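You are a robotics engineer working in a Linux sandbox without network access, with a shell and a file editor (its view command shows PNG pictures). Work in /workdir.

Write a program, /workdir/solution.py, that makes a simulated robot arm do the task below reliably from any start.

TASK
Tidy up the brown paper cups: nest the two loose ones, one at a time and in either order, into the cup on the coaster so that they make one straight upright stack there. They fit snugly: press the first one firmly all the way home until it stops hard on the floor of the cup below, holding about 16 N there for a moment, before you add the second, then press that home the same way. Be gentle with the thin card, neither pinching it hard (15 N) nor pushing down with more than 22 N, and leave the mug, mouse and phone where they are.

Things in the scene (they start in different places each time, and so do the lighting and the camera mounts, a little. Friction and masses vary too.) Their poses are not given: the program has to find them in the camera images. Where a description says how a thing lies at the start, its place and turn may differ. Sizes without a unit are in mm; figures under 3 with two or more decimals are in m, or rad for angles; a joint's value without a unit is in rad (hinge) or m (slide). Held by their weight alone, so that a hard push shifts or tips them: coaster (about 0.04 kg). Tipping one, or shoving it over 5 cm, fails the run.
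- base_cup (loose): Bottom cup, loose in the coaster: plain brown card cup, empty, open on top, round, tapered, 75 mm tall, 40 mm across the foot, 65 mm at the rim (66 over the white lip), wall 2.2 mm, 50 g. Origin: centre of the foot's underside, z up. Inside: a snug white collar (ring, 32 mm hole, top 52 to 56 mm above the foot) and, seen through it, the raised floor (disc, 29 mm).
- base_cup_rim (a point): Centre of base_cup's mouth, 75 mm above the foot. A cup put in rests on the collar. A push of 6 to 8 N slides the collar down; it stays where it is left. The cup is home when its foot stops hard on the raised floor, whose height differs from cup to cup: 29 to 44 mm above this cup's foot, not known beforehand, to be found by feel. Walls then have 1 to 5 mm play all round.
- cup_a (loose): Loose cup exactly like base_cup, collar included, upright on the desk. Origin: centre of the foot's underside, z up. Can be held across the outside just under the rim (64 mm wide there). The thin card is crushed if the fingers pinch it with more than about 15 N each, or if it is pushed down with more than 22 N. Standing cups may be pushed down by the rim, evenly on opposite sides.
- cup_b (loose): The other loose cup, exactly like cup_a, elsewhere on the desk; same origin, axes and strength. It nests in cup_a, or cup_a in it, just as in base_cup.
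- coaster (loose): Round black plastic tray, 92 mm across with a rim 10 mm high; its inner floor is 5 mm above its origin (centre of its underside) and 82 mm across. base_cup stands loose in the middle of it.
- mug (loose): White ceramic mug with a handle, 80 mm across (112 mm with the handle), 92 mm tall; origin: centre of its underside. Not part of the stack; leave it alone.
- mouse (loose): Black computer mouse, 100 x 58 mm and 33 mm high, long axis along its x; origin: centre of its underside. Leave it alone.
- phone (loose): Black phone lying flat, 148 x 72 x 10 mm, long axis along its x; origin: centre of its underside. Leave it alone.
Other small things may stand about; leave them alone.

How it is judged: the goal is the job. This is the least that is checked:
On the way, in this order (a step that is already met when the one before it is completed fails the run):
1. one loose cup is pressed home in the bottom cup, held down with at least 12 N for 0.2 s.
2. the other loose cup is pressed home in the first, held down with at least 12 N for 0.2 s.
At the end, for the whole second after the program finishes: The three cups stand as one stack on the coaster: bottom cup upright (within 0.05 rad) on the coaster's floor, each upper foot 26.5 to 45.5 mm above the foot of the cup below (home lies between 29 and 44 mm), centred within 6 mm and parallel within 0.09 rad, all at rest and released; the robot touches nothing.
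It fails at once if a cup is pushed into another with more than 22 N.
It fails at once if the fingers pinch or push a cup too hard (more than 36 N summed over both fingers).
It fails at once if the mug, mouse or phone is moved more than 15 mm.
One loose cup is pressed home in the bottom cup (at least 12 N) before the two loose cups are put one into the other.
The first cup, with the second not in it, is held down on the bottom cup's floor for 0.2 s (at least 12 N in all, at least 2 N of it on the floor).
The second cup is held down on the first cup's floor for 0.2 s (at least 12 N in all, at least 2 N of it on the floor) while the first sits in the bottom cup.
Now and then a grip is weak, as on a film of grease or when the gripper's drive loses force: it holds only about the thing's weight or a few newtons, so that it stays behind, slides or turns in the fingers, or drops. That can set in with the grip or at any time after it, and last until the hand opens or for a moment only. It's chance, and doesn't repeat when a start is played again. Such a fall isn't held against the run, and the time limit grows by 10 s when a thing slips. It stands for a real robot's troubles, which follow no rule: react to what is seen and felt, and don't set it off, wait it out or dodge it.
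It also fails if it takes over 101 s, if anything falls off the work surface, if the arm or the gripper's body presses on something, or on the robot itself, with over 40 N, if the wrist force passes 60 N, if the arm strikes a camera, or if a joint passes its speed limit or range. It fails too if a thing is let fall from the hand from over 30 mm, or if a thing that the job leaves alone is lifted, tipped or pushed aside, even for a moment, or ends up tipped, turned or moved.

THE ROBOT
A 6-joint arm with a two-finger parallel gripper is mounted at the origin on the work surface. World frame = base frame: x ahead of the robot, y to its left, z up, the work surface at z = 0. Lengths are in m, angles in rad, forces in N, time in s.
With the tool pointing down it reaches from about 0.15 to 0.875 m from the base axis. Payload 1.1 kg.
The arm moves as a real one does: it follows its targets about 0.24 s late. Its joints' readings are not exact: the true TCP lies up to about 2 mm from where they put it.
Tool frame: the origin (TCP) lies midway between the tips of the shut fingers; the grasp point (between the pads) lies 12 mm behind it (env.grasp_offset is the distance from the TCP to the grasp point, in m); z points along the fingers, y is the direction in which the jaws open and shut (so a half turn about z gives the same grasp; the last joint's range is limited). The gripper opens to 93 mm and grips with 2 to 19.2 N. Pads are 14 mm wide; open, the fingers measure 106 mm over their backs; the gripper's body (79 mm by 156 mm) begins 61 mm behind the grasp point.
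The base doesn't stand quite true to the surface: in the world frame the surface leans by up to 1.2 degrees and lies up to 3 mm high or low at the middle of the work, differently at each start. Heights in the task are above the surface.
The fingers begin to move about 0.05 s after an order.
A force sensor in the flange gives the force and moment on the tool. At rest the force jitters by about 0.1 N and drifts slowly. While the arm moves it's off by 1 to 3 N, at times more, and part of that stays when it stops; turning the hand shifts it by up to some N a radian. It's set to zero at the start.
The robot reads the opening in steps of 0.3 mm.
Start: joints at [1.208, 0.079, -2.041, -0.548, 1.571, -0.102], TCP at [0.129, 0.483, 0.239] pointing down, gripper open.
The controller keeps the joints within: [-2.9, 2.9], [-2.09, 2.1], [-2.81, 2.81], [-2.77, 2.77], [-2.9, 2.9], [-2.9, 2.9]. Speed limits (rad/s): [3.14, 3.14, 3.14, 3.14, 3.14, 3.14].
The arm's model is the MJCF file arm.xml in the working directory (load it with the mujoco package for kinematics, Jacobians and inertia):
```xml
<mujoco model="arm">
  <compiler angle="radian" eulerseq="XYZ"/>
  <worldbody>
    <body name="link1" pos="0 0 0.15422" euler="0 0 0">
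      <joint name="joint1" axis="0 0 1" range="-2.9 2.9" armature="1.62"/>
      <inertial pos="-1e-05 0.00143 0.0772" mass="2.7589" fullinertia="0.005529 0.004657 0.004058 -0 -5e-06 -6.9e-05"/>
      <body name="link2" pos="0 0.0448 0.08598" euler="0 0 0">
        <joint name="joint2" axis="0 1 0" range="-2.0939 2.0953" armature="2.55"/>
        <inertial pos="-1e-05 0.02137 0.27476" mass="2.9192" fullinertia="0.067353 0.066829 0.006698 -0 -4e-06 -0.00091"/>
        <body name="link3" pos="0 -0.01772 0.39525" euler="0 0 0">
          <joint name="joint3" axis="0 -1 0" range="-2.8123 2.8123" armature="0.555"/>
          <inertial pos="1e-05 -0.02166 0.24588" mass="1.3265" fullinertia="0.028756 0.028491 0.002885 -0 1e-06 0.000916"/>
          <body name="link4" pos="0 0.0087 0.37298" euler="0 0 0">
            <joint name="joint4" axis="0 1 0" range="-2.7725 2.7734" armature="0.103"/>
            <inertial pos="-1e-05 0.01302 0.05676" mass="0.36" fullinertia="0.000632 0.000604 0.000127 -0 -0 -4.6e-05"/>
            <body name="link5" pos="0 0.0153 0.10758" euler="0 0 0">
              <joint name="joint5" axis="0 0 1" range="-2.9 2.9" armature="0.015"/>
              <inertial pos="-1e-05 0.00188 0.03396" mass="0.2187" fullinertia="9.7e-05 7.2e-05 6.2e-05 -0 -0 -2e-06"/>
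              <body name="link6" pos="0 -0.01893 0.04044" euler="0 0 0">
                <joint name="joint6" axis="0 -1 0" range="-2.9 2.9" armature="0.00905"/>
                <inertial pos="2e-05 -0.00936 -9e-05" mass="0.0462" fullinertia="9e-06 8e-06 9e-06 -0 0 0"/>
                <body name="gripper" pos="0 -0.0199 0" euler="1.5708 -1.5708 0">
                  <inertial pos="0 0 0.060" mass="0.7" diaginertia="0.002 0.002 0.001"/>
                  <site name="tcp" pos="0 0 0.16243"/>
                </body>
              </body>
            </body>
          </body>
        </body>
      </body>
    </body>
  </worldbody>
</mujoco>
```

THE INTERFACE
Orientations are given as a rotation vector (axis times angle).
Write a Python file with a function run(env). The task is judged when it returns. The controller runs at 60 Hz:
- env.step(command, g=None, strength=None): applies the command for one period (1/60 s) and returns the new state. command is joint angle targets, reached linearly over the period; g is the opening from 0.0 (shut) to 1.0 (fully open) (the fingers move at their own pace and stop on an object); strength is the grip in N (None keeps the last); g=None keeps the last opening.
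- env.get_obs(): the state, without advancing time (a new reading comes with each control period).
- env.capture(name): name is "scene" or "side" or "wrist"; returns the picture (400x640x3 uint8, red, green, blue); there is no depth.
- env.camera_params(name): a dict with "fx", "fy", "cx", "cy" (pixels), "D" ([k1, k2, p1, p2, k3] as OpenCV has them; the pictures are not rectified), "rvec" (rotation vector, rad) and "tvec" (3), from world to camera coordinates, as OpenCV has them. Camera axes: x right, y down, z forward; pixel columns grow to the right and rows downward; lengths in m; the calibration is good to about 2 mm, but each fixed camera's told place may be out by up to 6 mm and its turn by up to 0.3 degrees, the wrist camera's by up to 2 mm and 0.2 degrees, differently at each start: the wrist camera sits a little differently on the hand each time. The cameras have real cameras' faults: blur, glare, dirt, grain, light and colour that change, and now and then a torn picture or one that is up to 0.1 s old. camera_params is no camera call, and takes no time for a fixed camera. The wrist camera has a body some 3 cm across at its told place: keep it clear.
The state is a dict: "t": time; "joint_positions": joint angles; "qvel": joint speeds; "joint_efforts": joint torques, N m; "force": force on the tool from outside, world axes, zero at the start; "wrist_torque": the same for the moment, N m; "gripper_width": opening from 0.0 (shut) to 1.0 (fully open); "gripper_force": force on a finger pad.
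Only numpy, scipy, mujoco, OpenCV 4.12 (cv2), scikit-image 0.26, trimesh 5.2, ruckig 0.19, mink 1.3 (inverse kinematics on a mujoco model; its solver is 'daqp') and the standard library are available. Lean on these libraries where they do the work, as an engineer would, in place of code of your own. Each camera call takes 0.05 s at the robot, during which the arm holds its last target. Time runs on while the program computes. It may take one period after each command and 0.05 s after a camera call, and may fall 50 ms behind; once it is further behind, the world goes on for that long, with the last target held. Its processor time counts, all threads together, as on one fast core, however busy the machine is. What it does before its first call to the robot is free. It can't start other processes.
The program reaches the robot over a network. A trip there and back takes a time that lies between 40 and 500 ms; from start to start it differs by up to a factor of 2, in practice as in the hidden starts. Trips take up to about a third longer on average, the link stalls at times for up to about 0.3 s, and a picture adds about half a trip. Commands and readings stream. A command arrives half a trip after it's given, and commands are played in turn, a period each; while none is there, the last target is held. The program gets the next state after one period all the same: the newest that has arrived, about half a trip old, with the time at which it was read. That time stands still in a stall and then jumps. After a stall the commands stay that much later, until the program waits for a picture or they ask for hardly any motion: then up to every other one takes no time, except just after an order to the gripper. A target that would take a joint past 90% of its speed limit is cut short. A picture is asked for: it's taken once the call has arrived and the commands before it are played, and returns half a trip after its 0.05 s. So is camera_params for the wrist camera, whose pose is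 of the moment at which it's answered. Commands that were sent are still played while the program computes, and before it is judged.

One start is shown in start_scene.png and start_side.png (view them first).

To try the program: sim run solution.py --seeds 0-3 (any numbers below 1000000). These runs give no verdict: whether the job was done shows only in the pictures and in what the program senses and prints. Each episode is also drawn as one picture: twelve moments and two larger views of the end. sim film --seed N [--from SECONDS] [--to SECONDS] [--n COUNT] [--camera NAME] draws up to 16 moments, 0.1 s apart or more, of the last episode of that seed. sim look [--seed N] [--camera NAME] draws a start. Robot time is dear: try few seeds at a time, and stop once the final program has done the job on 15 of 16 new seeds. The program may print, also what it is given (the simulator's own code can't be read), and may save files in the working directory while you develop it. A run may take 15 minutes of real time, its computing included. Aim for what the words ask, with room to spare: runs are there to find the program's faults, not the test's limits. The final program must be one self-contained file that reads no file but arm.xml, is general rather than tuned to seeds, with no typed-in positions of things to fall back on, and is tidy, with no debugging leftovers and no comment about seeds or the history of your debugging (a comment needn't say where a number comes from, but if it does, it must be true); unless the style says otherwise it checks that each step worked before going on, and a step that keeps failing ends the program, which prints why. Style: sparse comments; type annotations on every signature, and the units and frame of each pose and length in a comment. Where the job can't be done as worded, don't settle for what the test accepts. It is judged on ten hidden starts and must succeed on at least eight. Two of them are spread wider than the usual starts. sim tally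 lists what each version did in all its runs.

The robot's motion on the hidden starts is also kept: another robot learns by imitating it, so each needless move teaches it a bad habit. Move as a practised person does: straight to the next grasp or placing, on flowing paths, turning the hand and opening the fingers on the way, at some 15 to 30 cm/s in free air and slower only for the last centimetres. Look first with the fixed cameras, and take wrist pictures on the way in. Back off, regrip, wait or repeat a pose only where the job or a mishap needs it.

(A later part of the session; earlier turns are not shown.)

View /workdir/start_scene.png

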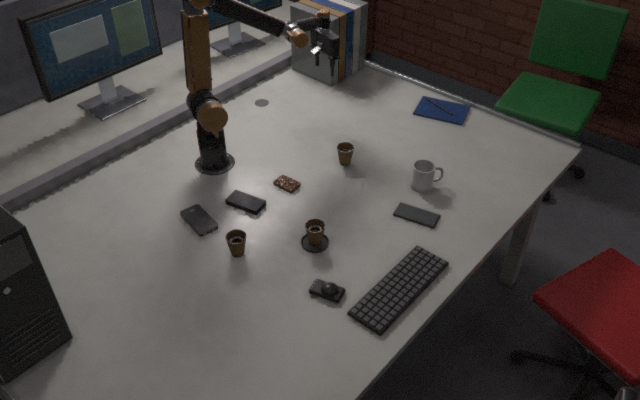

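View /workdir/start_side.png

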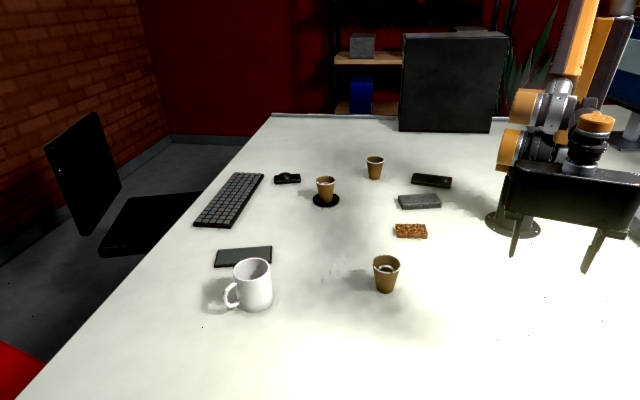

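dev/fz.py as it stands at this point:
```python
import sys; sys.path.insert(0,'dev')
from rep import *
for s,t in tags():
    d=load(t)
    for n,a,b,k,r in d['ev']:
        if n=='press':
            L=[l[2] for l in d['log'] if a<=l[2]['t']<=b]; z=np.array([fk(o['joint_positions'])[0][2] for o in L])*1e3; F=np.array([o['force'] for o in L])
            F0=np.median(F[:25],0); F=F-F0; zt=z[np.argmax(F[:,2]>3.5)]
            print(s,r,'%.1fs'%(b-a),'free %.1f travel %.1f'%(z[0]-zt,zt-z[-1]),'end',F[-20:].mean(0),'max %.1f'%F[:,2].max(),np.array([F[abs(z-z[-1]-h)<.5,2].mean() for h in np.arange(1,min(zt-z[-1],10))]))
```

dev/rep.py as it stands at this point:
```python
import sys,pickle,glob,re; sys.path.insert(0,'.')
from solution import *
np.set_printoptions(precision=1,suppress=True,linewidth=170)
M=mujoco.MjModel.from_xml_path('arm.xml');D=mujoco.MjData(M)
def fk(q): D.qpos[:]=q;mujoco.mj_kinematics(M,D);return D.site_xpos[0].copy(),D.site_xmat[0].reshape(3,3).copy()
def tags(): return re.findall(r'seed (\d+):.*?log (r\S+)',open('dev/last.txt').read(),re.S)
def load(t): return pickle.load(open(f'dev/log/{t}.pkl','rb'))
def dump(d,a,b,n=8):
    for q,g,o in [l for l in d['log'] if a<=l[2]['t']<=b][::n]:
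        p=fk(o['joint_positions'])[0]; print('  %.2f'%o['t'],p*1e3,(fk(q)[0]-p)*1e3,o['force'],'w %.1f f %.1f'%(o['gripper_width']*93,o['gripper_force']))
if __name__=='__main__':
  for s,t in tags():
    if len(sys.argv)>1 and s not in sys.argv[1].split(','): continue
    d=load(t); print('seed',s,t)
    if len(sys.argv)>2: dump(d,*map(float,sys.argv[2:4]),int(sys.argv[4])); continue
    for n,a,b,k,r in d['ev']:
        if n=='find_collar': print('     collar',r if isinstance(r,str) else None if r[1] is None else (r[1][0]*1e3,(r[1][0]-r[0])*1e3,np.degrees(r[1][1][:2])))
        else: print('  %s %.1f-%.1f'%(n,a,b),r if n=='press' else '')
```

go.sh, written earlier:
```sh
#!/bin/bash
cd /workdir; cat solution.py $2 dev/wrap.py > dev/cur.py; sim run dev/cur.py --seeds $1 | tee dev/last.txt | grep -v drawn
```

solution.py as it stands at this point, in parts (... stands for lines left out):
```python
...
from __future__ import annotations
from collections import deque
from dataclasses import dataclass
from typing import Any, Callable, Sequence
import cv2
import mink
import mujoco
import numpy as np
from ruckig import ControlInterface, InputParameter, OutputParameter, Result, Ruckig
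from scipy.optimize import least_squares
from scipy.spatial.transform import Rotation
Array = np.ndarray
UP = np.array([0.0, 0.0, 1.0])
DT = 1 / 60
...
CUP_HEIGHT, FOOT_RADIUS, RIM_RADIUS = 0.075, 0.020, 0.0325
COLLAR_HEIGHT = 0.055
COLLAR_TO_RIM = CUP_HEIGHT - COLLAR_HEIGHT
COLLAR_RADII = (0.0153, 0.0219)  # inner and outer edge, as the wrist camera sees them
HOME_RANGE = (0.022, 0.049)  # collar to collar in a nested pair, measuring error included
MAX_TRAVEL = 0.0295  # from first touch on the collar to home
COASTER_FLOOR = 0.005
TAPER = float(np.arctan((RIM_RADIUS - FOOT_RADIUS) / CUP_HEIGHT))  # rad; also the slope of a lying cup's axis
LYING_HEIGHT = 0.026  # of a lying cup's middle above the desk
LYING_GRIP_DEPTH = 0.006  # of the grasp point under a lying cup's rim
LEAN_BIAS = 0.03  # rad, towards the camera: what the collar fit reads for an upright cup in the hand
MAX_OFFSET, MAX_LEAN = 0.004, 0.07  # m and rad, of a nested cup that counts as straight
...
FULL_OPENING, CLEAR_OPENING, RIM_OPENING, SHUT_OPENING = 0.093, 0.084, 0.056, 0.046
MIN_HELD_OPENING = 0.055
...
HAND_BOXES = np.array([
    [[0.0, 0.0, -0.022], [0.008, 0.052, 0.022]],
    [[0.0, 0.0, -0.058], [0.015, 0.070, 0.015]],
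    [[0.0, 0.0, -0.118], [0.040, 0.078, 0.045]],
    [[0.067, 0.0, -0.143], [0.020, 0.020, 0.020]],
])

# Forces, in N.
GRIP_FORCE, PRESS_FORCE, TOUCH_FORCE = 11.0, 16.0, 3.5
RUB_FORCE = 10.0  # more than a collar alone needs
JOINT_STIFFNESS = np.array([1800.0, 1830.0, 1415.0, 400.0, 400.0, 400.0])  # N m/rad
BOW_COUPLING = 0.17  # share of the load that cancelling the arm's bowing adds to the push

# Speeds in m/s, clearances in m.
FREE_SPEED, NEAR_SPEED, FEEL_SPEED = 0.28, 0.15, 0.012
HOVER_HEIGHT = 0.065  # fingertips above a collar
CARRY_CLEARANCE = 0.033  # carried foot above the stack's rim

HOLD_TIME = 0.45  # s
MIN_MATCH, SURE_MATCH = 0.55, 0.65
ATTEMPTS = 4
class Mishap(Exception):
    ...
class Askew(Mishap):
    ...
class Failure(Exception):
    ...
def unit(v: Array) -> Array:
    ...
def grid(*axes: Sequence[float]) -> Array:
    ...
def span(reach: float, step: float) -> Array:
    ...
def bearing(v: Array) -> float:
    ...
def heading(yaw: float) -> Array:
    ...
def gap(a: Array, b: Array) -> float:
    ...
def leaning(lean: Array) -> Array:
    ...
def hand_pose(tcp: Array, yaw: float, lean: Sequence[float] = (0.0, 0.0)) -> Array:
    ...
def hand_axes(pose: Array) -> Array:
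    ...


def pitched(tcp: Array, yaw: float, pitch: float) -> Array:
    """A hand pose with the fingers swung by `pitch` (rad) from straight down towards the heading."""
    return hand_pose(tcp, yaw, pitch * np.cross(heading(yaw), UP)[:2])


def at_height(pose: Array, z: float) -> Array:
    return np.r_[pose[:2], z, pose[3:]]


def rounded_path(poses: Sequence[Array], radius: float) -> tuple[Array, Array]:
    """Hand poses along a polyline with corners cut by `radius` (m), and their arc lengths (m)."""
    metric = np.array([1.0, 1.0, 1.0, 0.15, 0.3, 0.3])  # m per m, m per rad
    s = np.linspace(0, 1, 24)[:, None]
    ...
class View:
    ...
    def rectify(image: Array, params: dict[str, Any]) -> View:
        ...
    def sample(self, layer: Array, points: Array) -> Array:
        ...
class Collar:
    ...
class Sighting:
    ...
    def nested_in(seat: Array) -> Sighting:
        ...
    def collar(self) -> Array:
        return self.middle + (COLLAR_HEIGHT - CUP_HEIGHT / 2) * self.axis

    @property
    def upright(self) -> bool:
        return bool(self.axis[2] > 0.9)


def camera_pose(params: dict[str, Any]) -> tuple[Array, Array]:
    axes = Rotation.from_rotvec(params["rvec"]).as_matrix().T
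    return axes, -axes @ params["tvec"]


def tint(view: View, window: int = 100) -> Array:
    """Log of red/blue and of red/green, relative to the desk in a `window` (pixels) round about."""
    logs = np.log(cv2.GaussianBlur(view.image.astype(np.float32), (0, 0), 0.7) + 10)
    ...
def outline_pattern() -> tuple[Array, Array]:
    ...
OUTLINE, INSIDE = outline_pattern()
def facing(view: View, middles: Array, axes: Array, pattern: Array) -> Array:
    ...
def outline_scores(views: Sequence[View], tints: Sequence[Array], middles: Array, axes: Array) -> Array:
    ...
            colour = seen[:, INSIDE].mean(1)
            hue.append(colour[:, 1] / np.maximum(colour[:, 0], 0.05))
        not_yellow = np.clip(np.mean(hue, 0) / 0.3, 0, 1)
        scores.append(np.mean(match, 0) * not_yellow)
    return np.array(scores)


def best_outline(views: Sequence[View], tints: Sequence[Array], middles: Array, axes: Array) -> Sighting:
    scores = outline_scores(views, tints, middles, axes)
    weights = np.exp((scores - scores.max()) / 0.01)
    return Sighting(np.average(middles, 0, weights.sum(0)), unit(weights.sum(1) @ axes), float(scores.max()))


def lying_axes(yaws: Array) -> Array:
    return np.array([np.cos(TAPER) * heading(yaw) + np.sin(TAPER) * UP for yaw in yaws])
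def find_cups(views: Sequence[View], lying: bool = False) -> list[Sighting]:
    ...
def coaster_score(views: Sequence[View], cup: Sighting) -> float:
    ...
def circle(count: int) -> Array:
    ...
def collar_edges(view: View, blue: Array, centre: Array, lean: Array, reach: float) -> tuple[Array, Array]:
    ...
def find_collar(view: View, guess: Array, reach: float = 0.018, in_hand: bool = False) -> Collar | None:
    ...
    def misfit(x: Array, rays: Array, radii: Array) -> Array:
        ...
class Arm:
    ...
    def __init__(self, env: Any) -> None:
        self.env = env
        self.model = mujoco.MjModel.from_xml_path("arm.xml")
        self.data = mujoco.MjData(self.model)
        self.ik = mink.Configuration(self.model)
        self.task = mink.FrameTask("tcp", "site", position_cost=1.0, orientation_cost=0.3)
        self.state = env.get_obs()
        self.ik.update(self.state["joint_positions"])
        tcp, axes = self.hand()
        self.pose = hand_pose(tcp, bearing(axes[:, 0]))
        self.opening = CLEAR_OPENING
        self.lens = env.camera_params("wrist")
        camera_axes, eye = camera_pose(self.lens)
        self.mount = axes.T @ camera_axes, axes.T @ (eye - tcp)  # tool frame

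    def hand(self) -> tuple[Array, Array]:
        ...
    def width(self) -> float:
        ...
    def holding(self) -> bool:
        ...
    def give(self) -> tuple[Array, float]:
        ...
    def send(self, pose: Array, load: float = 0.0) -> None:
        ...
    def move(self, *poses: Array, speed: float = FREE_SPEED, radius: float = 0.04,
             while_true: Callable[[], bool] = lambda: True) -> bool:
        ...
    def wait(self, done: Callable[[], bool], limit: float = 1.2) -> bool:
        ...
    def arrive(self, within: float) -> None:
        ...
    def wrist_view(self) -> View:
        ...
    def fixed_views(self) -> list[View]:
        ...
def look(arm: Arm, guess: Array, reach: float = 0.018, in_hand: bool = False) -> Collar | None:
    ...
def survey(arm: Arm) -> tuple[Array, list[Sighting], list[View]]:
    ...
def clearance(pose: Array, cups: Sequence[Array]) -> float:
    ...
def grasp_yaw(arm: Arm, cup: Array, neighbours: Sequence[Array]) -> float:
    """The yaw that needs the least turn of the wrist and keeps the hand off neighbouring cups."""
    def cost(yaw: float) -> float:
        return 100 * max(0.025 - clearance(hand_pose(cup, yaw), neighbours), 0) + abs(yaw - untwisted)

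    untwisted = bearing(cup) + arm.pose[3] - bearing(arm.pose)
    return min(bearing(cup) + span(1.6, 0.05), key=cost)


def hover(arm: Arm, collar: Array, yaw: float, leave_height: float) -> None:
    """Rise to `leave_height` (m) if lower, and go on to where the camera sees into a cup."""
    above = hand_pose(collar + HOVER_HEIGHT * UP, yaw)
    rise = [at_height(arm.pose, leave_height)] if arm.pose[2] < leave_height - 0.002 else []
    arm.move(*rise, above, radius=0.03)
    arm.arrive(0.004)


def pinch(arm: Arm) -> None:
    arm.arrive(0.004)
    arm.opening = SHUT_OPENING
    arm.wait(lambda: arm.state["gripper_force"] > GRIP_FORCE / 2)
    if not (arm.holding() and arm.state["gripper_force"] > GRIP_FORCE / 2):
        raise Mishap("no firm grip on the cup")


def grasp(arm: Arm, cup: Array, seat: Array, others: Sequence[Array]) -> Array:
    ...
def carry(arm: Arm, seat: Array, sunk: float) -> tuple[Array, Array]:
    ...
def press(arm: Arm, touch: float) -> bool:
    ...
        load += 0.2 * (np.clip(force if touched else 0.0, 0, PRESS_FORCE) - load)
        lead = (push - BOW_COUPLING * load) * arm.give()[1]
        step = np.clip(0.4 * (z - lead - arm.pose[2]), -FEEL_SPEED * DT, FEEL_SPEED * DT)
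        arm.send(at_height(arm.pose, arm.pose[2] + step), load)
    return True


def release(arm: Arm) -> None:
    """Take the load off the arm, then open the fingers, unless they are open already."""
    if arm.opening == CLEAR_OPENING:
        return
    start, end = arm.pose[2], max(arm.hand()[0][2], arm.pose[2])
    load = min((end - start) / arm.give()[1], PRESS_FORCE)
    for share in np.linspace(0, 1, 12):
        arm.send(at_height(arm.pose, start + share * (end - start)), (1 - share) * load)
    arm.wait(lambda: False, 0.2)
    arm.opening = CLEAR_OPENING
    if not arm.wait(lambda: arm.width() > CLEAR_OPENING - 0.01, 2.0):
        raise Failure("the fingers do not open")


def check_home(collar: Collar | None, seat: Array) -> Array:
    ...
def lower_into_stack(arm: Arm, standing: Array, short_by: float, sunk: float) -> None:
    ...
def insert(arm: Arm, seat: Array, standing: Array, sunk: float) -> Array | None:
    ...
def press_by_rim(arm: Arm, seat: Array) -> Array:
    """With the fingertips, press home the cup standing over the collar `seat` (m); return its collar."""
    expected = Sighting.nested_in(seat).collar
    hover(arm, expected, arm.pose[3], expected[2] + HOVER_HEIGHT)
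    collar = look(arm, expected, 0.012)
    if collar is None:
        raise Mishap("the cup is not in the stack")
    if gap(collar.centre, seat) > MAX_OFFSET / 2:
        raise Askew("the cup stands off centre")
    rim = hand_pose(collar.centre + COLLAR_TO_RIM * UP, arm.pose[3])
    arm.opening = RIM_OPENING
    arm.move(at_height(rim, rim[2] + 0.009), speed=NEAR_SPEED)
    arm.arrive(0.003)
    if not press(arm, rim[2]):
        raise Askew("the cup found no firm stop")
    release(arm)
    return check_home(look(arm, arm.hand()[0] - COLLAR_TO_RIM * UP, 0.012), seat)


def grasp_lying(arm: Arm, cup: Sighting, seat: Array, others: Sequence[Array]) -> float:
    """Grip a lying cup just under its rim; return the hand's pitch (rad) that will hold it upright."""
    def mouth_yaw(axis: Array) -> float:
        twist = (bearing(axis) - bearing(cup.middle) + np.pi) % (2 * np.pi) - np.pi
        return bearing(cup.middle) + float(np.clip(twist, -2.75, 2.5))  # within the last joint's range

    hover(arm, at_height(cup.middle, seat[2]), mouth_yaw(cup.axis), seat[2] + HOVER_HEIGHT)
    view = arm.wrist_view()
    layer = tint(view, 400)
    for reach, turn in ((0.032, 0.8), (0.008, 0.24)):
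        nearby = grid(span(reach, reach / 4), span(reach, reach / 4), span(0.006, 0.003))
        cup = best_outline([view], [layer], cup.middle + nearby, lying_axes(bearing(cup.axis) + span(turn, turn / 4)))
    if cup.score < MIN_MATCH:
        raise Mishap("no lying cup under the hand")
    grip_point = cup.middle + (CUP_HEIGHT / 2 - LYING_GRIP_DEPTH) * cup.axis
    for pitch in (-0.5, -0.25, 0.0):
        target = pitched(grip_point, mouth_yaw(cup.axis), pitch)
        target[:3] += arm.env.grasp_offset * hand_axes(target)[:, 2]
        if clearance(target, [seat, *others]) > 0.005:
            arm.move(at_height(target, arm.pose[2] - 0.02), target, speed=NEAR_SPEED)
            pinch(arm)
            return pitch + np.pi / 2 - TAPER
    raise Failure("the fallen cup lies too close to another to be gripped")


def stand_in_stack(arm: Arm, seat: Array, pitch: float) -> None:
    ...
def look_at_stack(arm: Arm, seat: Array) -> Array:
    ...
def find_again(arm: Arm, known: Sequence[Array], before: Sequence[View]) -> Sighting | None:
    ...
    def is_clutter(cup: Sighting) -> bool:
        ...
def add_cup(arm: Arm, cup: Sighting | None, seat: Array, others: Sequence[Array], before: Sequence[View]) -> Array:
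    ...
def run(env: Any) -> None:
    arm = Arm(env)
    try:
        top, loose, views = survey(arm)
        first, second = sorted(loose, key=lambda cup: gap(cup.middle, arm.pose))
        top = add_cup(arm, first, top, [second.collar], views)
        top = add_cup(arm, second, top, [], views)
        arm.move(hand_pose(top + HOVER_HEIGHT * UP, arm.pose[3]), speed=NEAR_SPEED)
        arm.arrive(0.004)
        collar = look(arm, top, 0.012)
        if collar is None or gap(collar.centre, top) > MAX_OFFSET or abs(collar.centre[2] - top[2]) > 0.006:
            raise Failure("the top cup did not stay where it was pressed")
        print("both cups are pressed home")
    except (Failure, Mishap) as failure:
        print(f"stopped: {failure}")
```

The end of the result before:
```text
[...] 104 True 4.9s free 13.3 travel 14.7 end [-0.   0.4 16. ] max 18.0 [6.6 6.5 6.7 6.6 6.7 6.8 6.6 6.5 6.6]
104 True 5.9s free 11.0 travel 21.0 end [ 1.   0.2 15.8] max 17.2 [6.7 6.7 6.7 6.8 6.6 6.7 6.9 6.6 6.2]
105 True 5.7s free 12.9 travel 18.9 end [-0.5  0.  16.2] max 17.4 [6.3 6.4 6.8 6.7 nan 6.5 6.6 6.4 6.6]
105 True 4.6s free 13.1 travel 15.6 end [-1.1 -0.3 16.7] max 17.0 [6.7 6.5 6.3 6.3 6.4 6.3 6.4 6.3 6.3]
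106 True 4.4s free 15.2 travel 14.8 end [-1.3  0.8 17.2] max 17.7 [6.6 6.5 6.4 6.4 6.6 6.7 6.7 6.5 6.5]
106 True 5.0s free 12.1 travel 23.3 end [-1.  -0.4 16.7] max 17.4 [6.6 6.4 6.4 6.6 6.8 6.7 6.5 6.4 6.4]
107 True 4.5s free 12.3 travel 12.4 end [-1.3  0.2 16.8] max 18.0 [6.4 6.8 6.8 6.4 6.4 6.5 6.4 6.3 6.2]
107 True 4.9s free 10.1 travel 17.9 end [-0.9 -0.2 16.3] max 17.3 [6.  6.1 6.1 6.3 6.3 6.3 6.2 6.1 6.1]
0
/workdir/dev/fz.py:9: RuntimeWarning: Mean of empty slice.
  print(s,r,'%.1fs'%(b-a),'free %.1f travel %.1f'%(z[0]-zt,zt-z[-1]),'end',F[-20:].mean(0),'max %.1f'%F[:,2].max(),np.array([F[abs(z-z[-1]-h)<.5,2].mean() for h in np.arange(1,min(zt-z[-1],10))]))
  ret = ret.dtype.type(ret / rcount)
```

```bash
cd /workdir; python - <<'E'
s=open('solution.py').read()
def rep(a,b):
    global s
    assert s.count(a)==1,a; s=s.replace(a,b)
rep('''def at_height(pose: Array, z: float) -> Array:
''','''def at_height(pose: Array, z: float) -> Array:
    """The same pose or point at height `z` (m)."""
''')
rep('''def camera_pose(params: dict[str, Any]) -> tuple[Array, Array]:
''','''def camera_pose(params: dict[str, Any]) -> tuple[Array, Array]:
    """A camera's axes (columns) and place (m)."""
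''')
rep('''axes: Array) -> Sighting:
''','''axes: Array) -> Sighting:
    """The weighted mean of the best matches among candidate middles (m) and axes."""
''')
rep('''def pinch(arm: Arm) -> None:
''','''def pinch(arm: Arm) -> None:
    """Shut the fingers once the hand has arrived, and check the grip."""
''')
rep("    arm.wait(lambda: False, 0.2)\n","    arm.wait(lambda: False, 0.2)  # the arm lags, the fingers do not\n")
rep("# Speeds in m/s, clearances in m.","# Speeds in m/s, heights in m.")
rep("        self.mount = axes.T @ camera_axes, axes.T @ (eye - tcp)  # tool frame","        self.mount = axes.T @ camera_axes, axes.T @ (eye - tcp)  # camera axes and place (m), tool frame")
rep("The yaw that needs the least turn of the wrist and keeps the hand off neighbouring cups.","The yaw (rad) at a cup's collar (m) that turns the wrist least and keeps off neighbouring cups.")
rep("where the camera sees into a cup.","where the camera looks down on a collar (m).")
open('solution.py','w').write(s)
E
cat > dev/h_a.py <<'E'

def _hook(E,q,g,st):
    n=[e[0] for e in E.ev]; c=[e for e in E.ev if e[0]=='carry']
    if len(c)==1 and n.count('release')==0: st=3.0
    if len(c)==2 and 42<len(E.log)-c[1][3]<60: g=.8
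    return q,g,st
E
cat > dev/h_b.py <<'E'

def _hook(E,q,g,st):
    k=[e for e in E.ev if e[0]=='grasp']
    if len(k)==2 and 62<len(E.log)-k[1][3]<72: g=.8
    return q,g,st
E
R(){ dev/go.sh $1 $2; python dev/fz.py 2>/dev/null; python dev/rep.py | grep -v -E 'hover|pinch|release'; cp dev/last.txt dev/last_$1.txt; }; R 2 dev/h_a.py; R 11-12 dev/h_b.py
```

```text
seed 2: ran (48.86 s, 0.13 s of it while the program computed)
  peaks (forces smoothed over 0.04 s; joint_speed as a share of its limit): {'wrist_N': 18.86, 'joint_speed': 0.23}
  printed:
    the cup slid or dragged in the grip; trying to press it by the rim
    the cup slid or dragged in the grip; trying to press it by the rim
    the cup is not straight in the stack; lifting it to centre it afresh
    both cups are pressed home
    log r1799217264_417
1 run
2 False 6.7s free 13.0 travel 29.7 end [0.4 0.6 6.8] max 7.6 [6.8 7.1 6.7 6.5 6.5 6.4 6.5 6.7 6.7]
2 True 2.6s free 11.6 travel 0.7 end [-1.   1.  16.4] max 18.6 []
2 False 3.2s free 3.3 travel 15.8 end [-0.4  0.5  6. ] max 6.4 [6.  6.  6.  5.9 6.1 6.2 6.  6.1 6. ]
2 True 3.4s free 12.2 travel 4.2 end [ 0.1  1.3 16.4] max 17.1 [5.9 5.6 5.7 4. ]
2 True 2.7s free 13.9 travel 0.4 end [-0.4  0.6 16.5] max 18.1 []
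seed 2 r1799217264_417
  survey 0.2-0.6 
     collar (array([484.3, 275.9,  56. ]), array([-0.2, -5. , -4.5]), array([ 0., -0.]))
  grasp 0.6-4.5 
     collar (array([ 415.9, -127.9,   57.7]), array([-2. , -6.5,  1.9]), array([ 0., -0.]))
     collar (array([ 403.5, -116.1,  163.7]), array([-0.4,  0.4,  5.2]), array([-0.3, -0.3]))
  carry 4.5-7.5 
  press 8.4-15.0 False
  insert 7.5-15.7 
     collar (array([ 416.1, -127.8,   90. ]), array([  0.2,   0.1, -10.7]), array([ 0., -0.]))
  press 18.1-20.7 True
     collar (array([ 417. , -131.3,   91.1]), array([ 1.3, -3.5,  2.3]), array([ 0., -0.]))
  press_by_rim 15.7-21.5 
     collar (array([ 487.8, -194.4,   49.5]), array([-2.4, -3. , -3.2]), array([ 0., -0.]))
  grasp 21.5-24.4 
     collar (array([ 415.3, -127.5,   88.8]), array([-1.7,  3.8, -2.3]), array([ 0., -0.]))
     collar (array([ 403.3, -125.8,  197.9]), array([-0.4,  0.2,  5. ]), array([-0.4, -1.2]))
  carry 24.4-26.3 
  press 27.4-30.6 False
  insert 26.3-31.3 
     collar (array([ 413.7, -127.4,  124.8]), array([-1.6,  0.1, -6.9]), array([ 0., -0.]))
  press 33.5-36.9 True
     collar (array([ 412.7, -131.5,  120.7]), array([-0.7, -4.3,  1.2]), array([ 0., -0.]))
  press_by_rim 31.3-37.8 
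     collar (array([ 413.9, -126.6,  121.1]), array([ -1.4,   0.8, -10.7]), array([ 0., -0.]))
  grasp 37.8-40.4 
     collar (array([ 415.6, -127.3,   67.6]), array([0.3, 0.2, 1.5]), array([-0., -0.]))
     collar (array([ 402.5, -121.6,  193.3]), array([ 0.5, -0.3,  3.4]), array([-0.2, -0.6]))
  carry 40.4-41.7 
  press 42.7-45.4 True
     collar (array([ 415.4, -127.9,  119.2]), array([-0.2, -0.7, -2.4]), array([0.3, 0.7]))
  insert 41.7-46.2 
     collar (array([ 414.9, -128.2,  121.1]), array([-0.5, -0.3,  2. ]), array([ 0., -0.]))
seed 11: ran (60.26 s, 0.77 s of it while the program computed)
  peaks (forces smoothed over 0.04 s; joint_speed as a share of its limit): {'wrist_N': 18.4, 'joint_speed': 0.53}
  printed:
    the cup slipped out of the fingers; looking for the cup again
    the cup lies on its side; standing it in the stack
    no firm grip on the cup; looking for the cup again
    the cup lies on its side; standing it in the stack
    both cups are pressed home
    log r1799217371_467
seed 12: ran (48.12 s, 0.37 s of it while the program computed)
  peaks (forces smoothed over 0.04 s; joint_speed as a share of its limit): {'wrist_N': 17.37, 'joint_speed': 0.38}
  printed:
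    the cup slipped out of the fingers; looking for the cup again
    the cup lies on its side; standing it in the stack
    both cups are pressed home
    log r1799217362_586
2 run
11 True 4.8s free 13.8 travel 13.5 end [-1.   0.6 16.5] max 16.9 [9.2 6.4 6.5 6.8 6.7 6.8 6.6 6.4 6.5]
11 True 5.4s free 13.8 travel 15.6 end [-1.  -0.2 16.4] max 19.2 [6.6 6.5 6.6 6.7 6.4 6.5 6.5 nan 6.6]
12 True 5.6s free 11.4 travel 23.3 end [-1.7 -0.5 16.7] max 17.7 [6.7 6.5 6.3 6.3 6.5 6.4 6.5 6.4 6.4]
12 True 5.3s free 11.8 travel 23.7 end [-1.4  0.9 16.6] max 17.5 [6.4 6.2 6.1 6.1 6.4 6.4 6.6 6.7 6.4]
seed 11 r1799217371_467
  survey 0.1-0.5 
     collar (array([420.3, 238.5,  47. ]), array([3.1, 6.8, 1. ]), array([ 0., -0.]))
  grasp 0.5-4.4 
     collar (array([470.5,  95.3,  56.2]), array([3.2, 9.1, 0.5]), array([-0., -0.]))
     collar (array([451.9,  84.1, 162.7]), array([-0.5, -0.4,  5. ]), array([ 0.3, -0.5]))
  carry 4.4-6.4 
  press 7.3-12.2 True
     collar (array([470.5,  95.5,  95.6]), array([-1. , -0.5, -0.2]), array([-0.2,  0.3]))
  insert 6.4-13.0 
     collar (array([ 453.5, -439.8,   54. ]), array([-5.8, 11.9, -3.9]), array([ 0., -0.]))
  grasp 13.0-17.7 
  carry 17.7-19.8 
  find_again 20.6-21.3 
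     collar (array([470.6,  95.8,  96.7]), array([0. , 0.3, 1.2]), array([ 0., -0.]))
  look_at_stack 21.3-23.2 
  grasp_lying 23.2-29.6 
  find_again 31.3-31.9 
     collar (array([469. ,  95.6,  95.9]), array([-1.6, -0.3, -0.8]), array([ 0., -0.]))
  look_at_stack 31.9-34.6 
  grasp_lying 34.6-40.3 
  stand_in_stack 40.3-46.2 
     collar (array([471.8,  90.9, 151.7]), array([ 2.8, -4.7, 12.8]), array([-0.,  0.]))
  grasp 46.2-49.2 
     collar (array([470.4,  95.9,  96.9]), array([1.4, 0.4, 1. ]), array([ 0., -0.]))
     collar (array([472.4,  82.4, 199.4]), array([0.1, 1.2, 2.4]), array([0.1, 0.1]))
  carry 49.2-50.4 
  press 51.3-56.7 True
     collar (array([470. ,  96.1, 133.6]), array([-0.8,  1.3, -3.2]), array([-0.5,  0.2]))
  insert 50.4-57.5 
     collar (array([470.1,  96.1, 136. ]), array([ 0.2, -0. ,  2.4]), array([-0.,  0.]))
seed 12 r1799217362_586
  survey 0.1-0.5 
     collar (array([484.2, 264.3,  55.4]), array([-3.2,  4.9,  6.6]), array([0., 0.]))
  grasp 0.5-4.5 
     collar (array([582.3, 121.5,  63.4]), array([-4.1,  2.2,  4.2]), array([-0., -0.]))
     collar (array([571. , 117.6, 166.2]), array([-0.3,  0.4,  5. ]), array([-1.3, -0.1]))
  carry 4.5-6.6 
  press 7.5-13.1 True
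     collar (array([581.7, 121.3,  94.9]), array([-1.6,  0.3, -0.5]), array([-1.1, -0.1]))
  insert 6.6-14.0 
     collar (array([ 466.7, -317.5,   60.3]), array([-4.9,  4.1,  4.5]), array([ 0., -0.]))
  grasp 14.0-18.2 
  carry 18.2-20.2 
  find_again 20.9-21.6 
     collar (array([581.3, 122.1,  95.5]), array([-0.4,  0.8,  0.5]), array([0., 0.]))
  look_at_stack 21.6-23.2 
  grasp_lying 23.2-28.1 
  stand_in_stack 28.1-33.9 
     collar (array([582.6, 119.8, 151.4]), array([ 1.3, -2.3, 13. ]), array([-0.,  0.]))
  grasp 33.9-37.0 
     collar (array([577.5, 122.4,  94.7]), array([-3.8,  0.3, -0.8]), array([-0., -0.]))
     collar (array([584.2, 109. , 198.9]), array([-0.5,  1.2,  2.3]), array([-0.5,  1.3]))
  carry 37.0-38.2 
  press 39.2-44.5 True
     collar (array([577.9, 123.1, 125.5]), array([-0.9,  1.4, -2.9]), array([-0.8,  1.6]))
  insert 38.2-45.4 
     collar (array([577. , 123.9, 128. ]), array([-0.9,  0.7,  2.6]), array([-0.,  0.]))
```

```bash
cd /workdir; python dev/rep.py 11 27.3 30.5 9; python - <<'E'
import sys; sys.path.insert(0,'dev')
from rep import *
d=load(tags()[0][1]); P=[p[1] for p in d['pics'] if p[0]=='wrist' and 22<p[2]['t']<40]
cv2.imwrite('dev/w.png',np.vstack([np.hstack(P[:2]),np.hstack(P[2:4])])[...,::-1])
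E
sim film --seed 11 --from 26 --to 30 --n 8 --camera wrist | tee dev/o; cp $(grep -o '/workdir.*png' dev/o) dev/f.png
```

View /workdir/dev/f.png

View /workdir/dev/w.png

```text
seed 11 r1799217371_467
  27.31 [ 457.7 -291.9  141.7] [ -1.2  -2.9 -38.8] [-0.   0.6  1.2] w 83.9 f 0.0
  27.46 [ 456.9 -294.   128.4] [ -0.4  -0.9 -47.9] [-0.4  1.6  0.7] w 83.9 f 0.0
  27.61 [ 457.4 -295.5  109.7] [ -0.9   0.7 -51.7] [-0.2 -0.1  1. ] w 83.9 f 0.0
  27.76 [ 457.2 -295.3   87.8] [ -0.7   0.5 -52.3] [-0.6  1.5  1.4] w 83.9 f 0.0
  27.92 [ 457.2 -295.4   64.4] [ -0.7   0.6 -47.1] [-0.1  0.7  1. ] w 83.9 f 0.0
  28.07 [ 457.2 -295.3   42.2] [ -0.7   0.5 -28.7] [-0.6  1.2  1.8] w 83.9 f 0.0
  28.21 [ 456.7 -294.9   25. ] [ -0.2   0.1 -11.6] [-0.4  1.3  0.6] w 83.9 f 0.0
  28.36 [ 456.6 -294.8   17. ] [-0.1  0.  -3.6] [-0.2  1.3  0.7] w 83.9 f 0.0
  28.52 [ 456.7 -295.    14.8] [-0.2  0.2 -1.4] [-0.3  1.6  0.9] w 83.9 f 0.0
  28.64 [ 456.7 -295.    14.2] [-0.2  0.2 -0.8] [0.1 0.9 1.2] w 59.0 f 0.1
  28.82 [ 456.8 -295.    13.9] [-0.3  0.2 -0.5] [-0.1  1.2  1.5] w 46.4 f 1.5
  28.97 [ 456.8 -295.    13.8] [-0.3  0.2 -0.4] [0.2 0.9 1.9] w 46.1 f 2.5
  29.12 [ 456.8 -295.    13.8] [-0.3  0.2 -0.4] [0.  1.  2.4] w 46.1 f 2.6
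  29.26 [ 456.8 -295.    13.7] [-0.3  0.2 -0.3] [0.3 0.7 2.7] w 46.1 f 2.6
  29.41 [ 456.8 -295.    13.7] [-0.3  0.2 -0.3] [-0.1  0.7  2.9] w 46.1 f 2.6
  29.57 [ 456.8 -295.    13.7] [-0.3  0.2 -0.3] [0.1 0.5 3.1] w 46.1 f 2.6
  29.71 [ 456.8 -295.    13.7] [-0.3  0.2 -0.1] [0.  0.5 3.4] w 46.1 f 2.6
  29.84 [ 456.7 -295.    13.6] [-0.2  0.1  0. ] [0.5 0.3 3.6] w 46.1 f 2.6
  30.02 [ 456.7 -294.9   13.6] [-0.2  0.1  0.1] [0.1 0.5 3.7] w 46.1 f 2.6
  30.15 [ 456.  -294.6   13.1] [ 0.5 -0.2  0.6] [-0.7  0.8  0.4] w 49.5 f 0.0
  30.32 [ 455.4 -294.    12.6] [ 1.2 -0.8  1.2] [-0.2  1.   0.8] w 81.4 f 0.0
  30.47 [ 455.4 -294.    12.6] [ 1.2 -0.8  8.8] [-0.2  1.   0.9] w 83.9 f 0.0
picture: /workdir/pics/part_4_11.png
```

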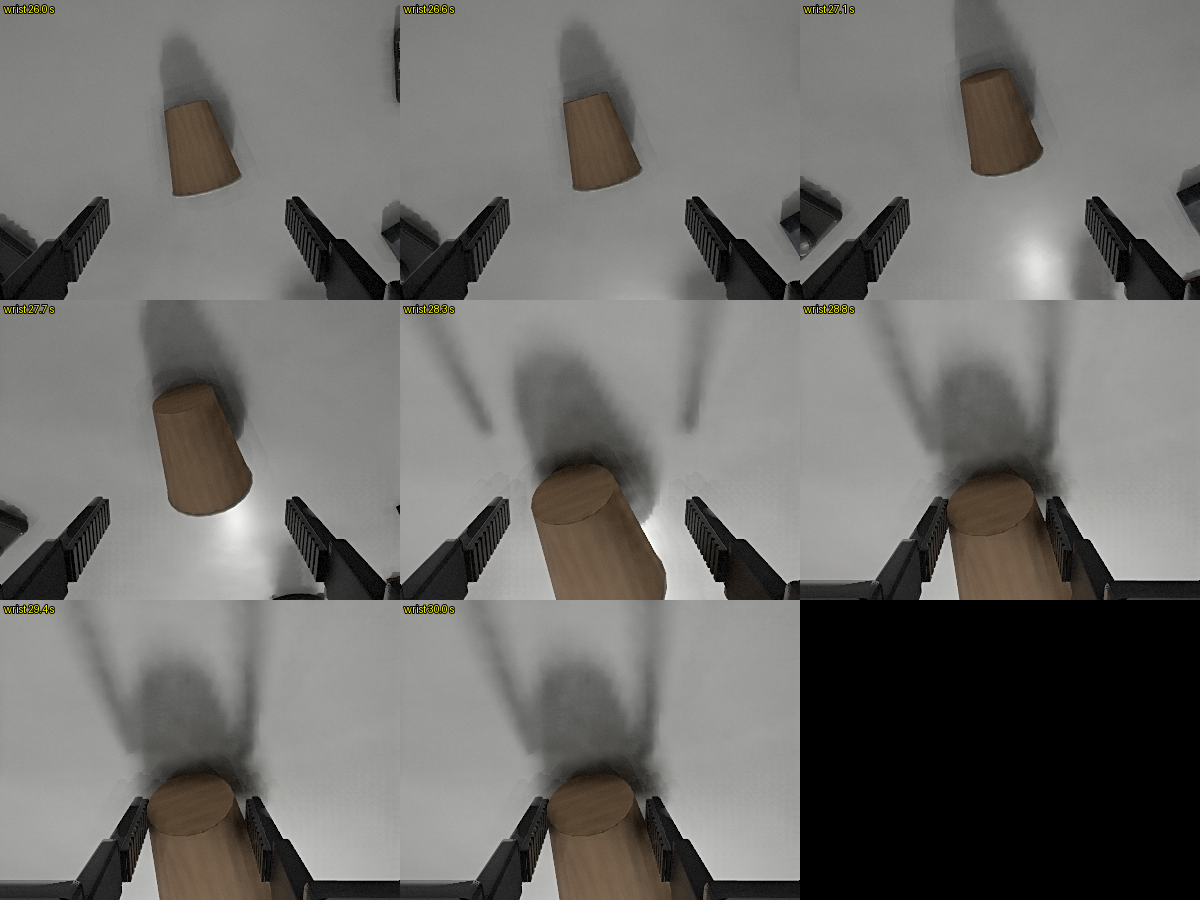

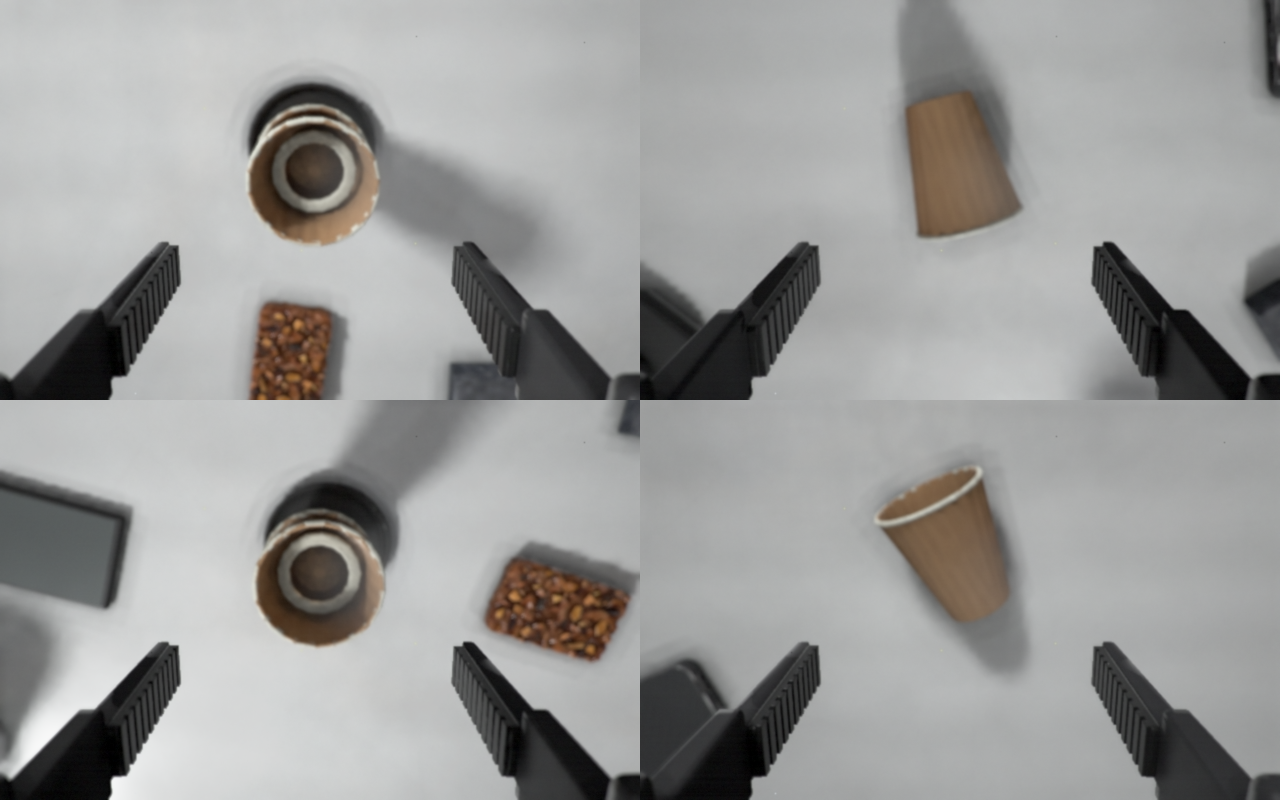

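```bash
cd /workdir; python - <<'E'
s=open('solution.py').read()
def cut(a,b,new):
    global s
    i=s.index(a); j=s.index(b,i); s=s[:i]+new+s[j:]
def rep(a,b):
    global s
    assert s.count(a)==1,a; s=s.replace(a,b)
rep('''    for reach, turn in ((0.032, 0.8), (0.008, 0.24)):
''','''    for reach, turns in ((0.032, span(np.pi, np.pi / 10)), (0.008, span(0.3, 0.06))):
''')
rep("lying_axes(bearing(cup.axis) + span(turn, turn / 4)))","lying_axes(bearing(cup.axis) + turns))")
rep("arm.move(at_height(target, arm.pose[2] - 0.02), target, speed=NEAR_SPEED)","arm.move(at_height(target, arm.pose[2]), target, speed=NEAR_SPEED)")
cut('def release(','    arm.wait(lambda: False','''def unload(arm: Arm) -> None:
    """Ease the target back up to where the hand really is."""
    start, end = arm.pose[2], max(arm.hand()[0][2], arm.pose[2])
    load = min((end - start) / arm.give()[1], PRESS_FORCE)
    for share in np.linspace(0, 1, 12):
        arm.send(at_height(arm.pose, start + share * (end - start)), (1 - share) * load)


def release(arm: Arm) -> None:
    """Take the load off the arm, then open the fingers, unless they are open already."""
    if arm.opening == CLEAR_OPENING:
        return
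    unload(arm)
''')
cut('''    if not press(arm, rim[2]):''','def grasp_lying','''    stopped = press(arm, rim[2])
    unload(arm)
    hover(arm, expected, arm.pose[3], 0.0)
    arm.opening = CLEAR_OPENING
    if not stopped:
        raise Askew("the cup found no firm stop")
    return check_home(look(arm, expected, 0.012), seat)


''')
rep('''        arm.move(hand_pose(top + HOVER_HEIGHT * UP, arm.pose[3]), speed=NEAR_SPEED)
''','''        arm.move(hand_pose(at_height(top, max(arm.pose[2], top[2] + HOVER_HEIGHT)), arm.pose[3]), speed=NEAR_SPEED)
''')
open('solution.py','w').write(s)
E
awk 'length>120' solution.py
R(){ dev/go.sh $1 $2; python dev/fz.py 2>/dev/null; python dev/rep.py | grep -v -E 'hover|pinch|release'; cp dev/last.txt dev/last_$1.txt; }; R 2 dev/h_a.py; R 11 dev/h_b.py
```

```text
seed 2: ran (44.43 s, 0.16 s of it while the program computed)
  peaks (forces smoothed over 0.04 s; joint_speed as a share of its limit): {'wrist_N': 19.12, 'joint_speed': 0.24}
  printed:
    the cup slid or dragged in the grip; trying to press it by the rim
    the cup slid or dragged in the grip; trying to press it by the rim
    both cups are pressed home
    log r1799217506_417
1 run
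2 True 9.7s free 11.7 travel 27.4 end [ 0.1  1.1 16.3] max 20.0 [8.6 6.3 5.4 6.7 6.7 6.5 6.4 6.5 6.6]
2 True 2.5s free 12.0 travel 0.5 end [-1.4  0.1 16.7] max 18.8 []
2 False 3.5s free 4.0 travel 14.9 end [-0.4  0.8  5.9] max 6.5 [6.  6.  6.1 6.2 6.  6.  6.1 6.  6.1]
2 True 4.1s free 12.3 travel 5.7 end [-0.5  1.3 16.3] max 17.3 [5.6 5.8 5.7 5.9 5.9]
seed 2 r1799217506_417
  survey 0.2-0.6 
     collar (array([484.2, 275.9,  55.9]), array([-0.3, -5. , -4.6]), array([ 0., -0.]))
  grasp 0.6-4.5 
     collar (array([ 415.9, -127.8,   58. ]), array([-2.1, -6.4,  2.2]), array([0., 0.]))
     collar (array([ 404.6, -113.8,  168.5]), array([ 0.7,  2.7, 10. ]), array([-2.7, -7.1]))
  carry 4.5-7.5 
  press 8.5-18.2 True
     collar (array([ 418. , -118.1,   91.7]), array([ 2.7, 12.5, 10.8]), array([1.3, 3.6]))
  insert 7.5-19.0 
     collar (array([ 415.6, -127.1,   90.4]), array([ -0.3,   0.7, -10.6]), array([ 0., -0.]))
  press 21.3-23.8 True
     collar (array([ 415.3, -128.2,   91. ]), array([ -0.6,  -0.3, -10. ]), array([ 0., -0.]))
  press_by_rim 19.0-25.2 
     collar (array([ 487.6, -194. ,   49.9]), array([-2.6, -2.5, -2.9]), array([ 0., -0.]))
  grasp 25.2-28.1 
     collar (array([ 414.5, -127.4,   88.8]), array([-0.8,  0.8, -2.2]), array([ 0., -0.]))
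     collar (array([ 401.2, -124.2,  197.3]), array([-0.2,  0.1,  4.4]), array([-0.5, -0.6]))
  carry 28.1-30.0 
  press 31.0-34.5 False
  insert 30.0-35.1 
     collar (array([ 414. , -127.8,  126.2]), array([-0.5, -0.4, -5.6]), array([ 0., -0.]))
  press 37.2-41.3 True
     collar (array([ 414.1, -127.6,  121.4]), array([ -0.4,  -0.2, -10.4]), array([ 0., -0.]))
  press_by_rim 35.1-42.7 
     collar (array([ 414.2, -127.7,  120.6]), array([ 0.1, -0.1, -0.9]), array([ 0., -0.]))
seed 11: ran (50.79 s, 0.38 s of it while the program computed)
  peaks (forces smoothed over 0.04 s; joint_speed as a share of its limit): {'wrist_N': 17.51, 'joint_speed': 0.29}
  printed:
    the cup slipped out of the fingers; looking for the cup again
    the cup lies on its side; standing it in the stack
    both cups are pressed home
    log r1799217612_467
1 run
11 True 4.8s free 13.8 travel 13.5 end [-1.   0.6 16.5] max 16.9 [9.2 6.4 6.5 6.8 6.7 6.8 6.6 6.4 6.5]
11 True 5.0s free 12.0 travel 15.7 end [-0.7  0.2 15.9] max 17.9 [6.2 6.2 6.2 6.2 6.2 6.2 6.6 6.5 6.6]
seed 11 r1799217612_467
  survey 0.1-0.5 
     collar (array([420.3, 238.5,  47. ]), array([3.1, 6.8, 1. ]), array([ 0., -0.]))
  grasp 0.5-4.4 
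     collar (array([470.5,  95.3,  56.2]), array([3.2, 9.1, 0.5]), array([-0., -0.]))
     collar (array([451.9,  84.1, 162.7]), array([-0.5, -0.4,  5. ]), array([ 0.3, -0.5]))
  carry 4.4-6.4 
  press 7.3-12.2 True
     collar (array([470.5,  95.5,  95.6]), array([-1. , -0.5, -0.2]), array([-0.2,  0.3]))
  insert 6.4-13.0 
     collar (array([ 453.5, -439.8,   54. ]), array([-5.8, 11.9, -3.9]), array([ 0., -0.]))
  grasp 13.0-17.7 
  carry 17.7-19.8 
  find_again 20.6-21.2 
     collar (array([470.5,  95.8,  96.7]), array([0. , 0.2, 1.2]), array([ 0., -0.]))
  look_at_stack 21.2-23.1 
  grasp_lying 23.1-31.2 
  stand_in_stack 31.2-37.1 
     collar (array([472.6,  94.2, 151.2]), array([ 2.1, -1.6, 11.5]), array([-0.,  0.]))
  grasp 37.1-40.1 
     collar (array([470.2,  95.6,  95. ]), array([-0.4, -0.2, -1.2]), array([ 0., -0.]))
     collar (array([473.8,  82.9, 200.8]), array([0.1, 1.4, 2.9]), array([0.2, 0.3]))
  carry 40.1-41.4 
  press 42.3-47.3 True
     collar (array([470.3,  95.3, 133.8]), array([-0.4,  1. , -2.3]), array([-0.3,  0.1]))
  insert 41.4-48.1 
     collar (array([470. ,  95.8, 135.8]), array([-0.3,  0.5,  2. ]), array([-0.,  0.]))
```

```bash
cd /workdir; python - <<'E'
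import sys; sys.path.insert(0,'dev')
from rep import *
d=load('r1799217506_417'); e=load('r1799217264_417'); dump(d,4.2,10.5,16); dump(d,15,18.5,10)
P=[p[1] for p in d['pics'] if p[0]=='wrist']; Q=[p[1] for p in e['pics'] if p[0]=='wrist']
cv2.imwrite('dev/w.png',np.hstack([Q[1],P[1],P[2]])[...,::-1])
E
```

View /workdir/dev/w.png

```text
  4.22 [484.2 275.9  59.6] [ 0.  -0.  -3.7] [-0.7 -0.5  0.3] w 83.9 f 0.0
  4.49 [484.5 276.1  56.8] [-0.2 -0.1 -0.9] [-0.4 -0.2  1.2] w 62.2 f 11.0
  4.73 [484.4 276.   56.3] [-0.1 -0.  16.2] [-0.2 -0.1  0.5] w 61.5 f 11.0
  5.03 [483.4 275.5  61.4] [ 0.2 -3.  75.8] [-0.4 -0.7 -1.2] w 61.5 f 11.0
  5.28 [483.5 275.5  89.8] [-12.2 -62.8  74. ] [-0.6 -0.5 -1.3] w 61.5 f 11.0
  5.56 [481.8 254.6 148.6] [ -24.9 -111.9   15.2] [-1.7  1.   0.4] w 61.5 f 11.0
  5.83 [468.8 192.4 163.2] [ -26.3 -119.7    0.6] [-0.7 -0.2 -0.6] w 61.5 f 11.0
  6.08 [455.2 125.1 164.7] [ -27.1 -122.6   -0.9] [-1.9 -0.5 -0.3] w 61.5 f 11.0
  6.35 [440.9  55.1 164.8] [ -27.2 -122.5   -1. ] [-1.3  1.3 -0.4] w 61.5 f 11.0
  6.62 [426.6 -14.9 164.8] [-22.3 -98.3  -1. ] [-1.6 -1.7 -1.4] w 61.5 f 11.0
  6.88 [413.  -79.9 164.8] [ -9.5 -37.4  -1. ] [-0.7 -1.   0.4] w 61.5 f 11.0
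  7.14 [ 405.6 -111.1  164.8] [-2.1 -6.2 -1. ] [-0.6 -0.4 -0.1] w 61.5 f 11.0
  7.62 [ 403.7 -117.   164.1] [ 0.9 -1.6 -2.4] [-1.7 -0.2 -0.6] w 61.9 f 3.0
  7.89 [ 403.9 -119.1  161.7] [  9.   -9.5 -17.6] [-1.9 -1.  -0. ] w 61.9 f 3.0
  8.16 [ 410.5 -126.3  147.4] [  4.4  -4.7 -30.1] [-1.6 -0.8  0.4] w 61.9 f 3.0
  8.42 [ 414.8 -130.5  124.1] [ 0.2 -0.5 -7.7] [-1.  -0.9 -0.5] w 61.9 f 3.0
  8.69 [ 415.1 -131.1  117.6] [-0.2  0.1 -3.4] [-1.7 -0.9 -0.1] w 61.9 f 3.0
  8.96 [ 415.1 -131.1  115.1] [-0.1  0.1 -3.5] [-1.6 -0.5 -0.2] w 61.9 f 3.0
  9.22 [ 415.  -131.   112.2] [-0.   0.  -3.5] [-1.3 -0.8 -0.6] w 61.9 f 3.0
  9.49 [ 415.  -131.   109.3] [-0.   0.  -3.5] [-1.6 -0.8 -0. ] w 61.9 f 3.0
  9.76 [ 416.1 -131.6  107.8] [-1.1  0.6 -3.6] [-2.6 -0.4  6.5] w 61.9 f 3.0
  10.03 [ 416.3 -131.8  106.3] [-2.7  1.3 -3.4] [-2.5 -0.1  6.5] w 61.9 f 3.0
  10.29 [ 415.6 -131.5  105.1] [-1.9  1.  -3.5] [-1.9 -0.7  6. ] w 61.9 f 3.0
  15.01 [ 415.  -130.9   83. ] [-1.2  0.4 -3.4] [-1.  -0.2  6.1] w 61.5 f 2.9
  15.18 [ 415.1 -131.1   82.1] [-1.4  0.6 -3.3] [-1.9 -0.1  6.7] w 61.5 f 3.0
  15.34 [ 415.4 -131.1   81.5] [-2.   0.8 -3.4] [-2.9  0.8 10.4] w 61.5 f 4.7
  15.51 [ 415.9 -131.1   81.3] [-3.3  1.1 -3.3] [-3.8  2.2 13.9] w 61.5 f 6.5
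  15.68 [ 416.1 -131.    81.1] [-4.2  1.3 -3.2] [-3.7  2.  15.6] w 61.5 f 7.3
  15.84 [ 416.  -130.9   81. ] [-4.3  1.3 -3.1] [-3.6  1.9 16.9] w 61.5 f 8.1
  16.01 [ 415.8 -130.8   80.9] [-4.2  1.2 -3.1] [-3.3  1.7 19.6] w 61.5 f 9.3
  16.18 [ 415.6 -130.7   80.9] [-4.   1.2 -3.1] [-2.9  1.4 19.1] w 61.5 f 9.2
  16.32 [ 415.6 -130.7   80.9] [-4.   1.2 -3.1] [-2.6  1.4 19.4] w 61.5 f 9.3
  16.50 [ 415.6 -130.7   80.9] [-4.   1.2 -3.1] [-2.6  1.3 19.4] w 61.5 f 9.3
  16.67 [ 415.6 -130.7   80.9] [-4.   1.2 -3.1] [-2.7  1.3 19.3] w 61.5 f 9.3
  16.79 [ 415.6 -130.7   80.9] [-4.   1.2 -3.1] [-2.6  1.3 19.4] w 61.5 f 9.3
  17.00 [ 415.6 -130.7   80.9] [-4.   1.2 -3.1] [-2.7  1.2 19.4] w 61.5 f 9.3
  17.18 [ 415.6 -130.7   80.9] [-4.   1.2 -2.9] [-2.8  1.2 19.4] w 61.5 f 9.3
  17.34 [ 415.6 -130.7   80.9] [-4.   1.2 -2.8] [-2.6  1.4 19.7] w 61.5 f 9.3
  17.50 [ 415.5 -130.7   80.9] [-3.9  1.2 -2.7] [-2.1  0.9 18.1] w 61.5 f 9.1
  17.68 [ 415.4 -130.7   80.9] [-3.8  1.1 -2.6] [-1.9  0.7 17.3] w 61.5 f 9.0
  17.83 [ 415.3 -130.6   80.9] [-3.8  1.1 -2.6] [-1.6  0.5 16.6] w 61.5 f 8.8
  18.01 [ 415.3 -130.6   80.9] [-3.7  1.1 -2.6] [-1.5  0.3 16.1] w 61.5 f 8.7
  18.18 [ 415.3 -130.6   80.9] [-3.7  1.1 -2.6] [-1.2  0.1 15.9] w 61.5 f 8.6
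  18.34 [ 415.2 -130.6   80.9] [-0.7 -0.2 -0.5] [-1.   0.3 15.6] w 61.5 f 8.6
  18.50 [ 415.3 -130.6   81. ] [-0.4 -0.4 -0.1] [-1.8  0.6 11.9] w 61.5 f 7.6
```

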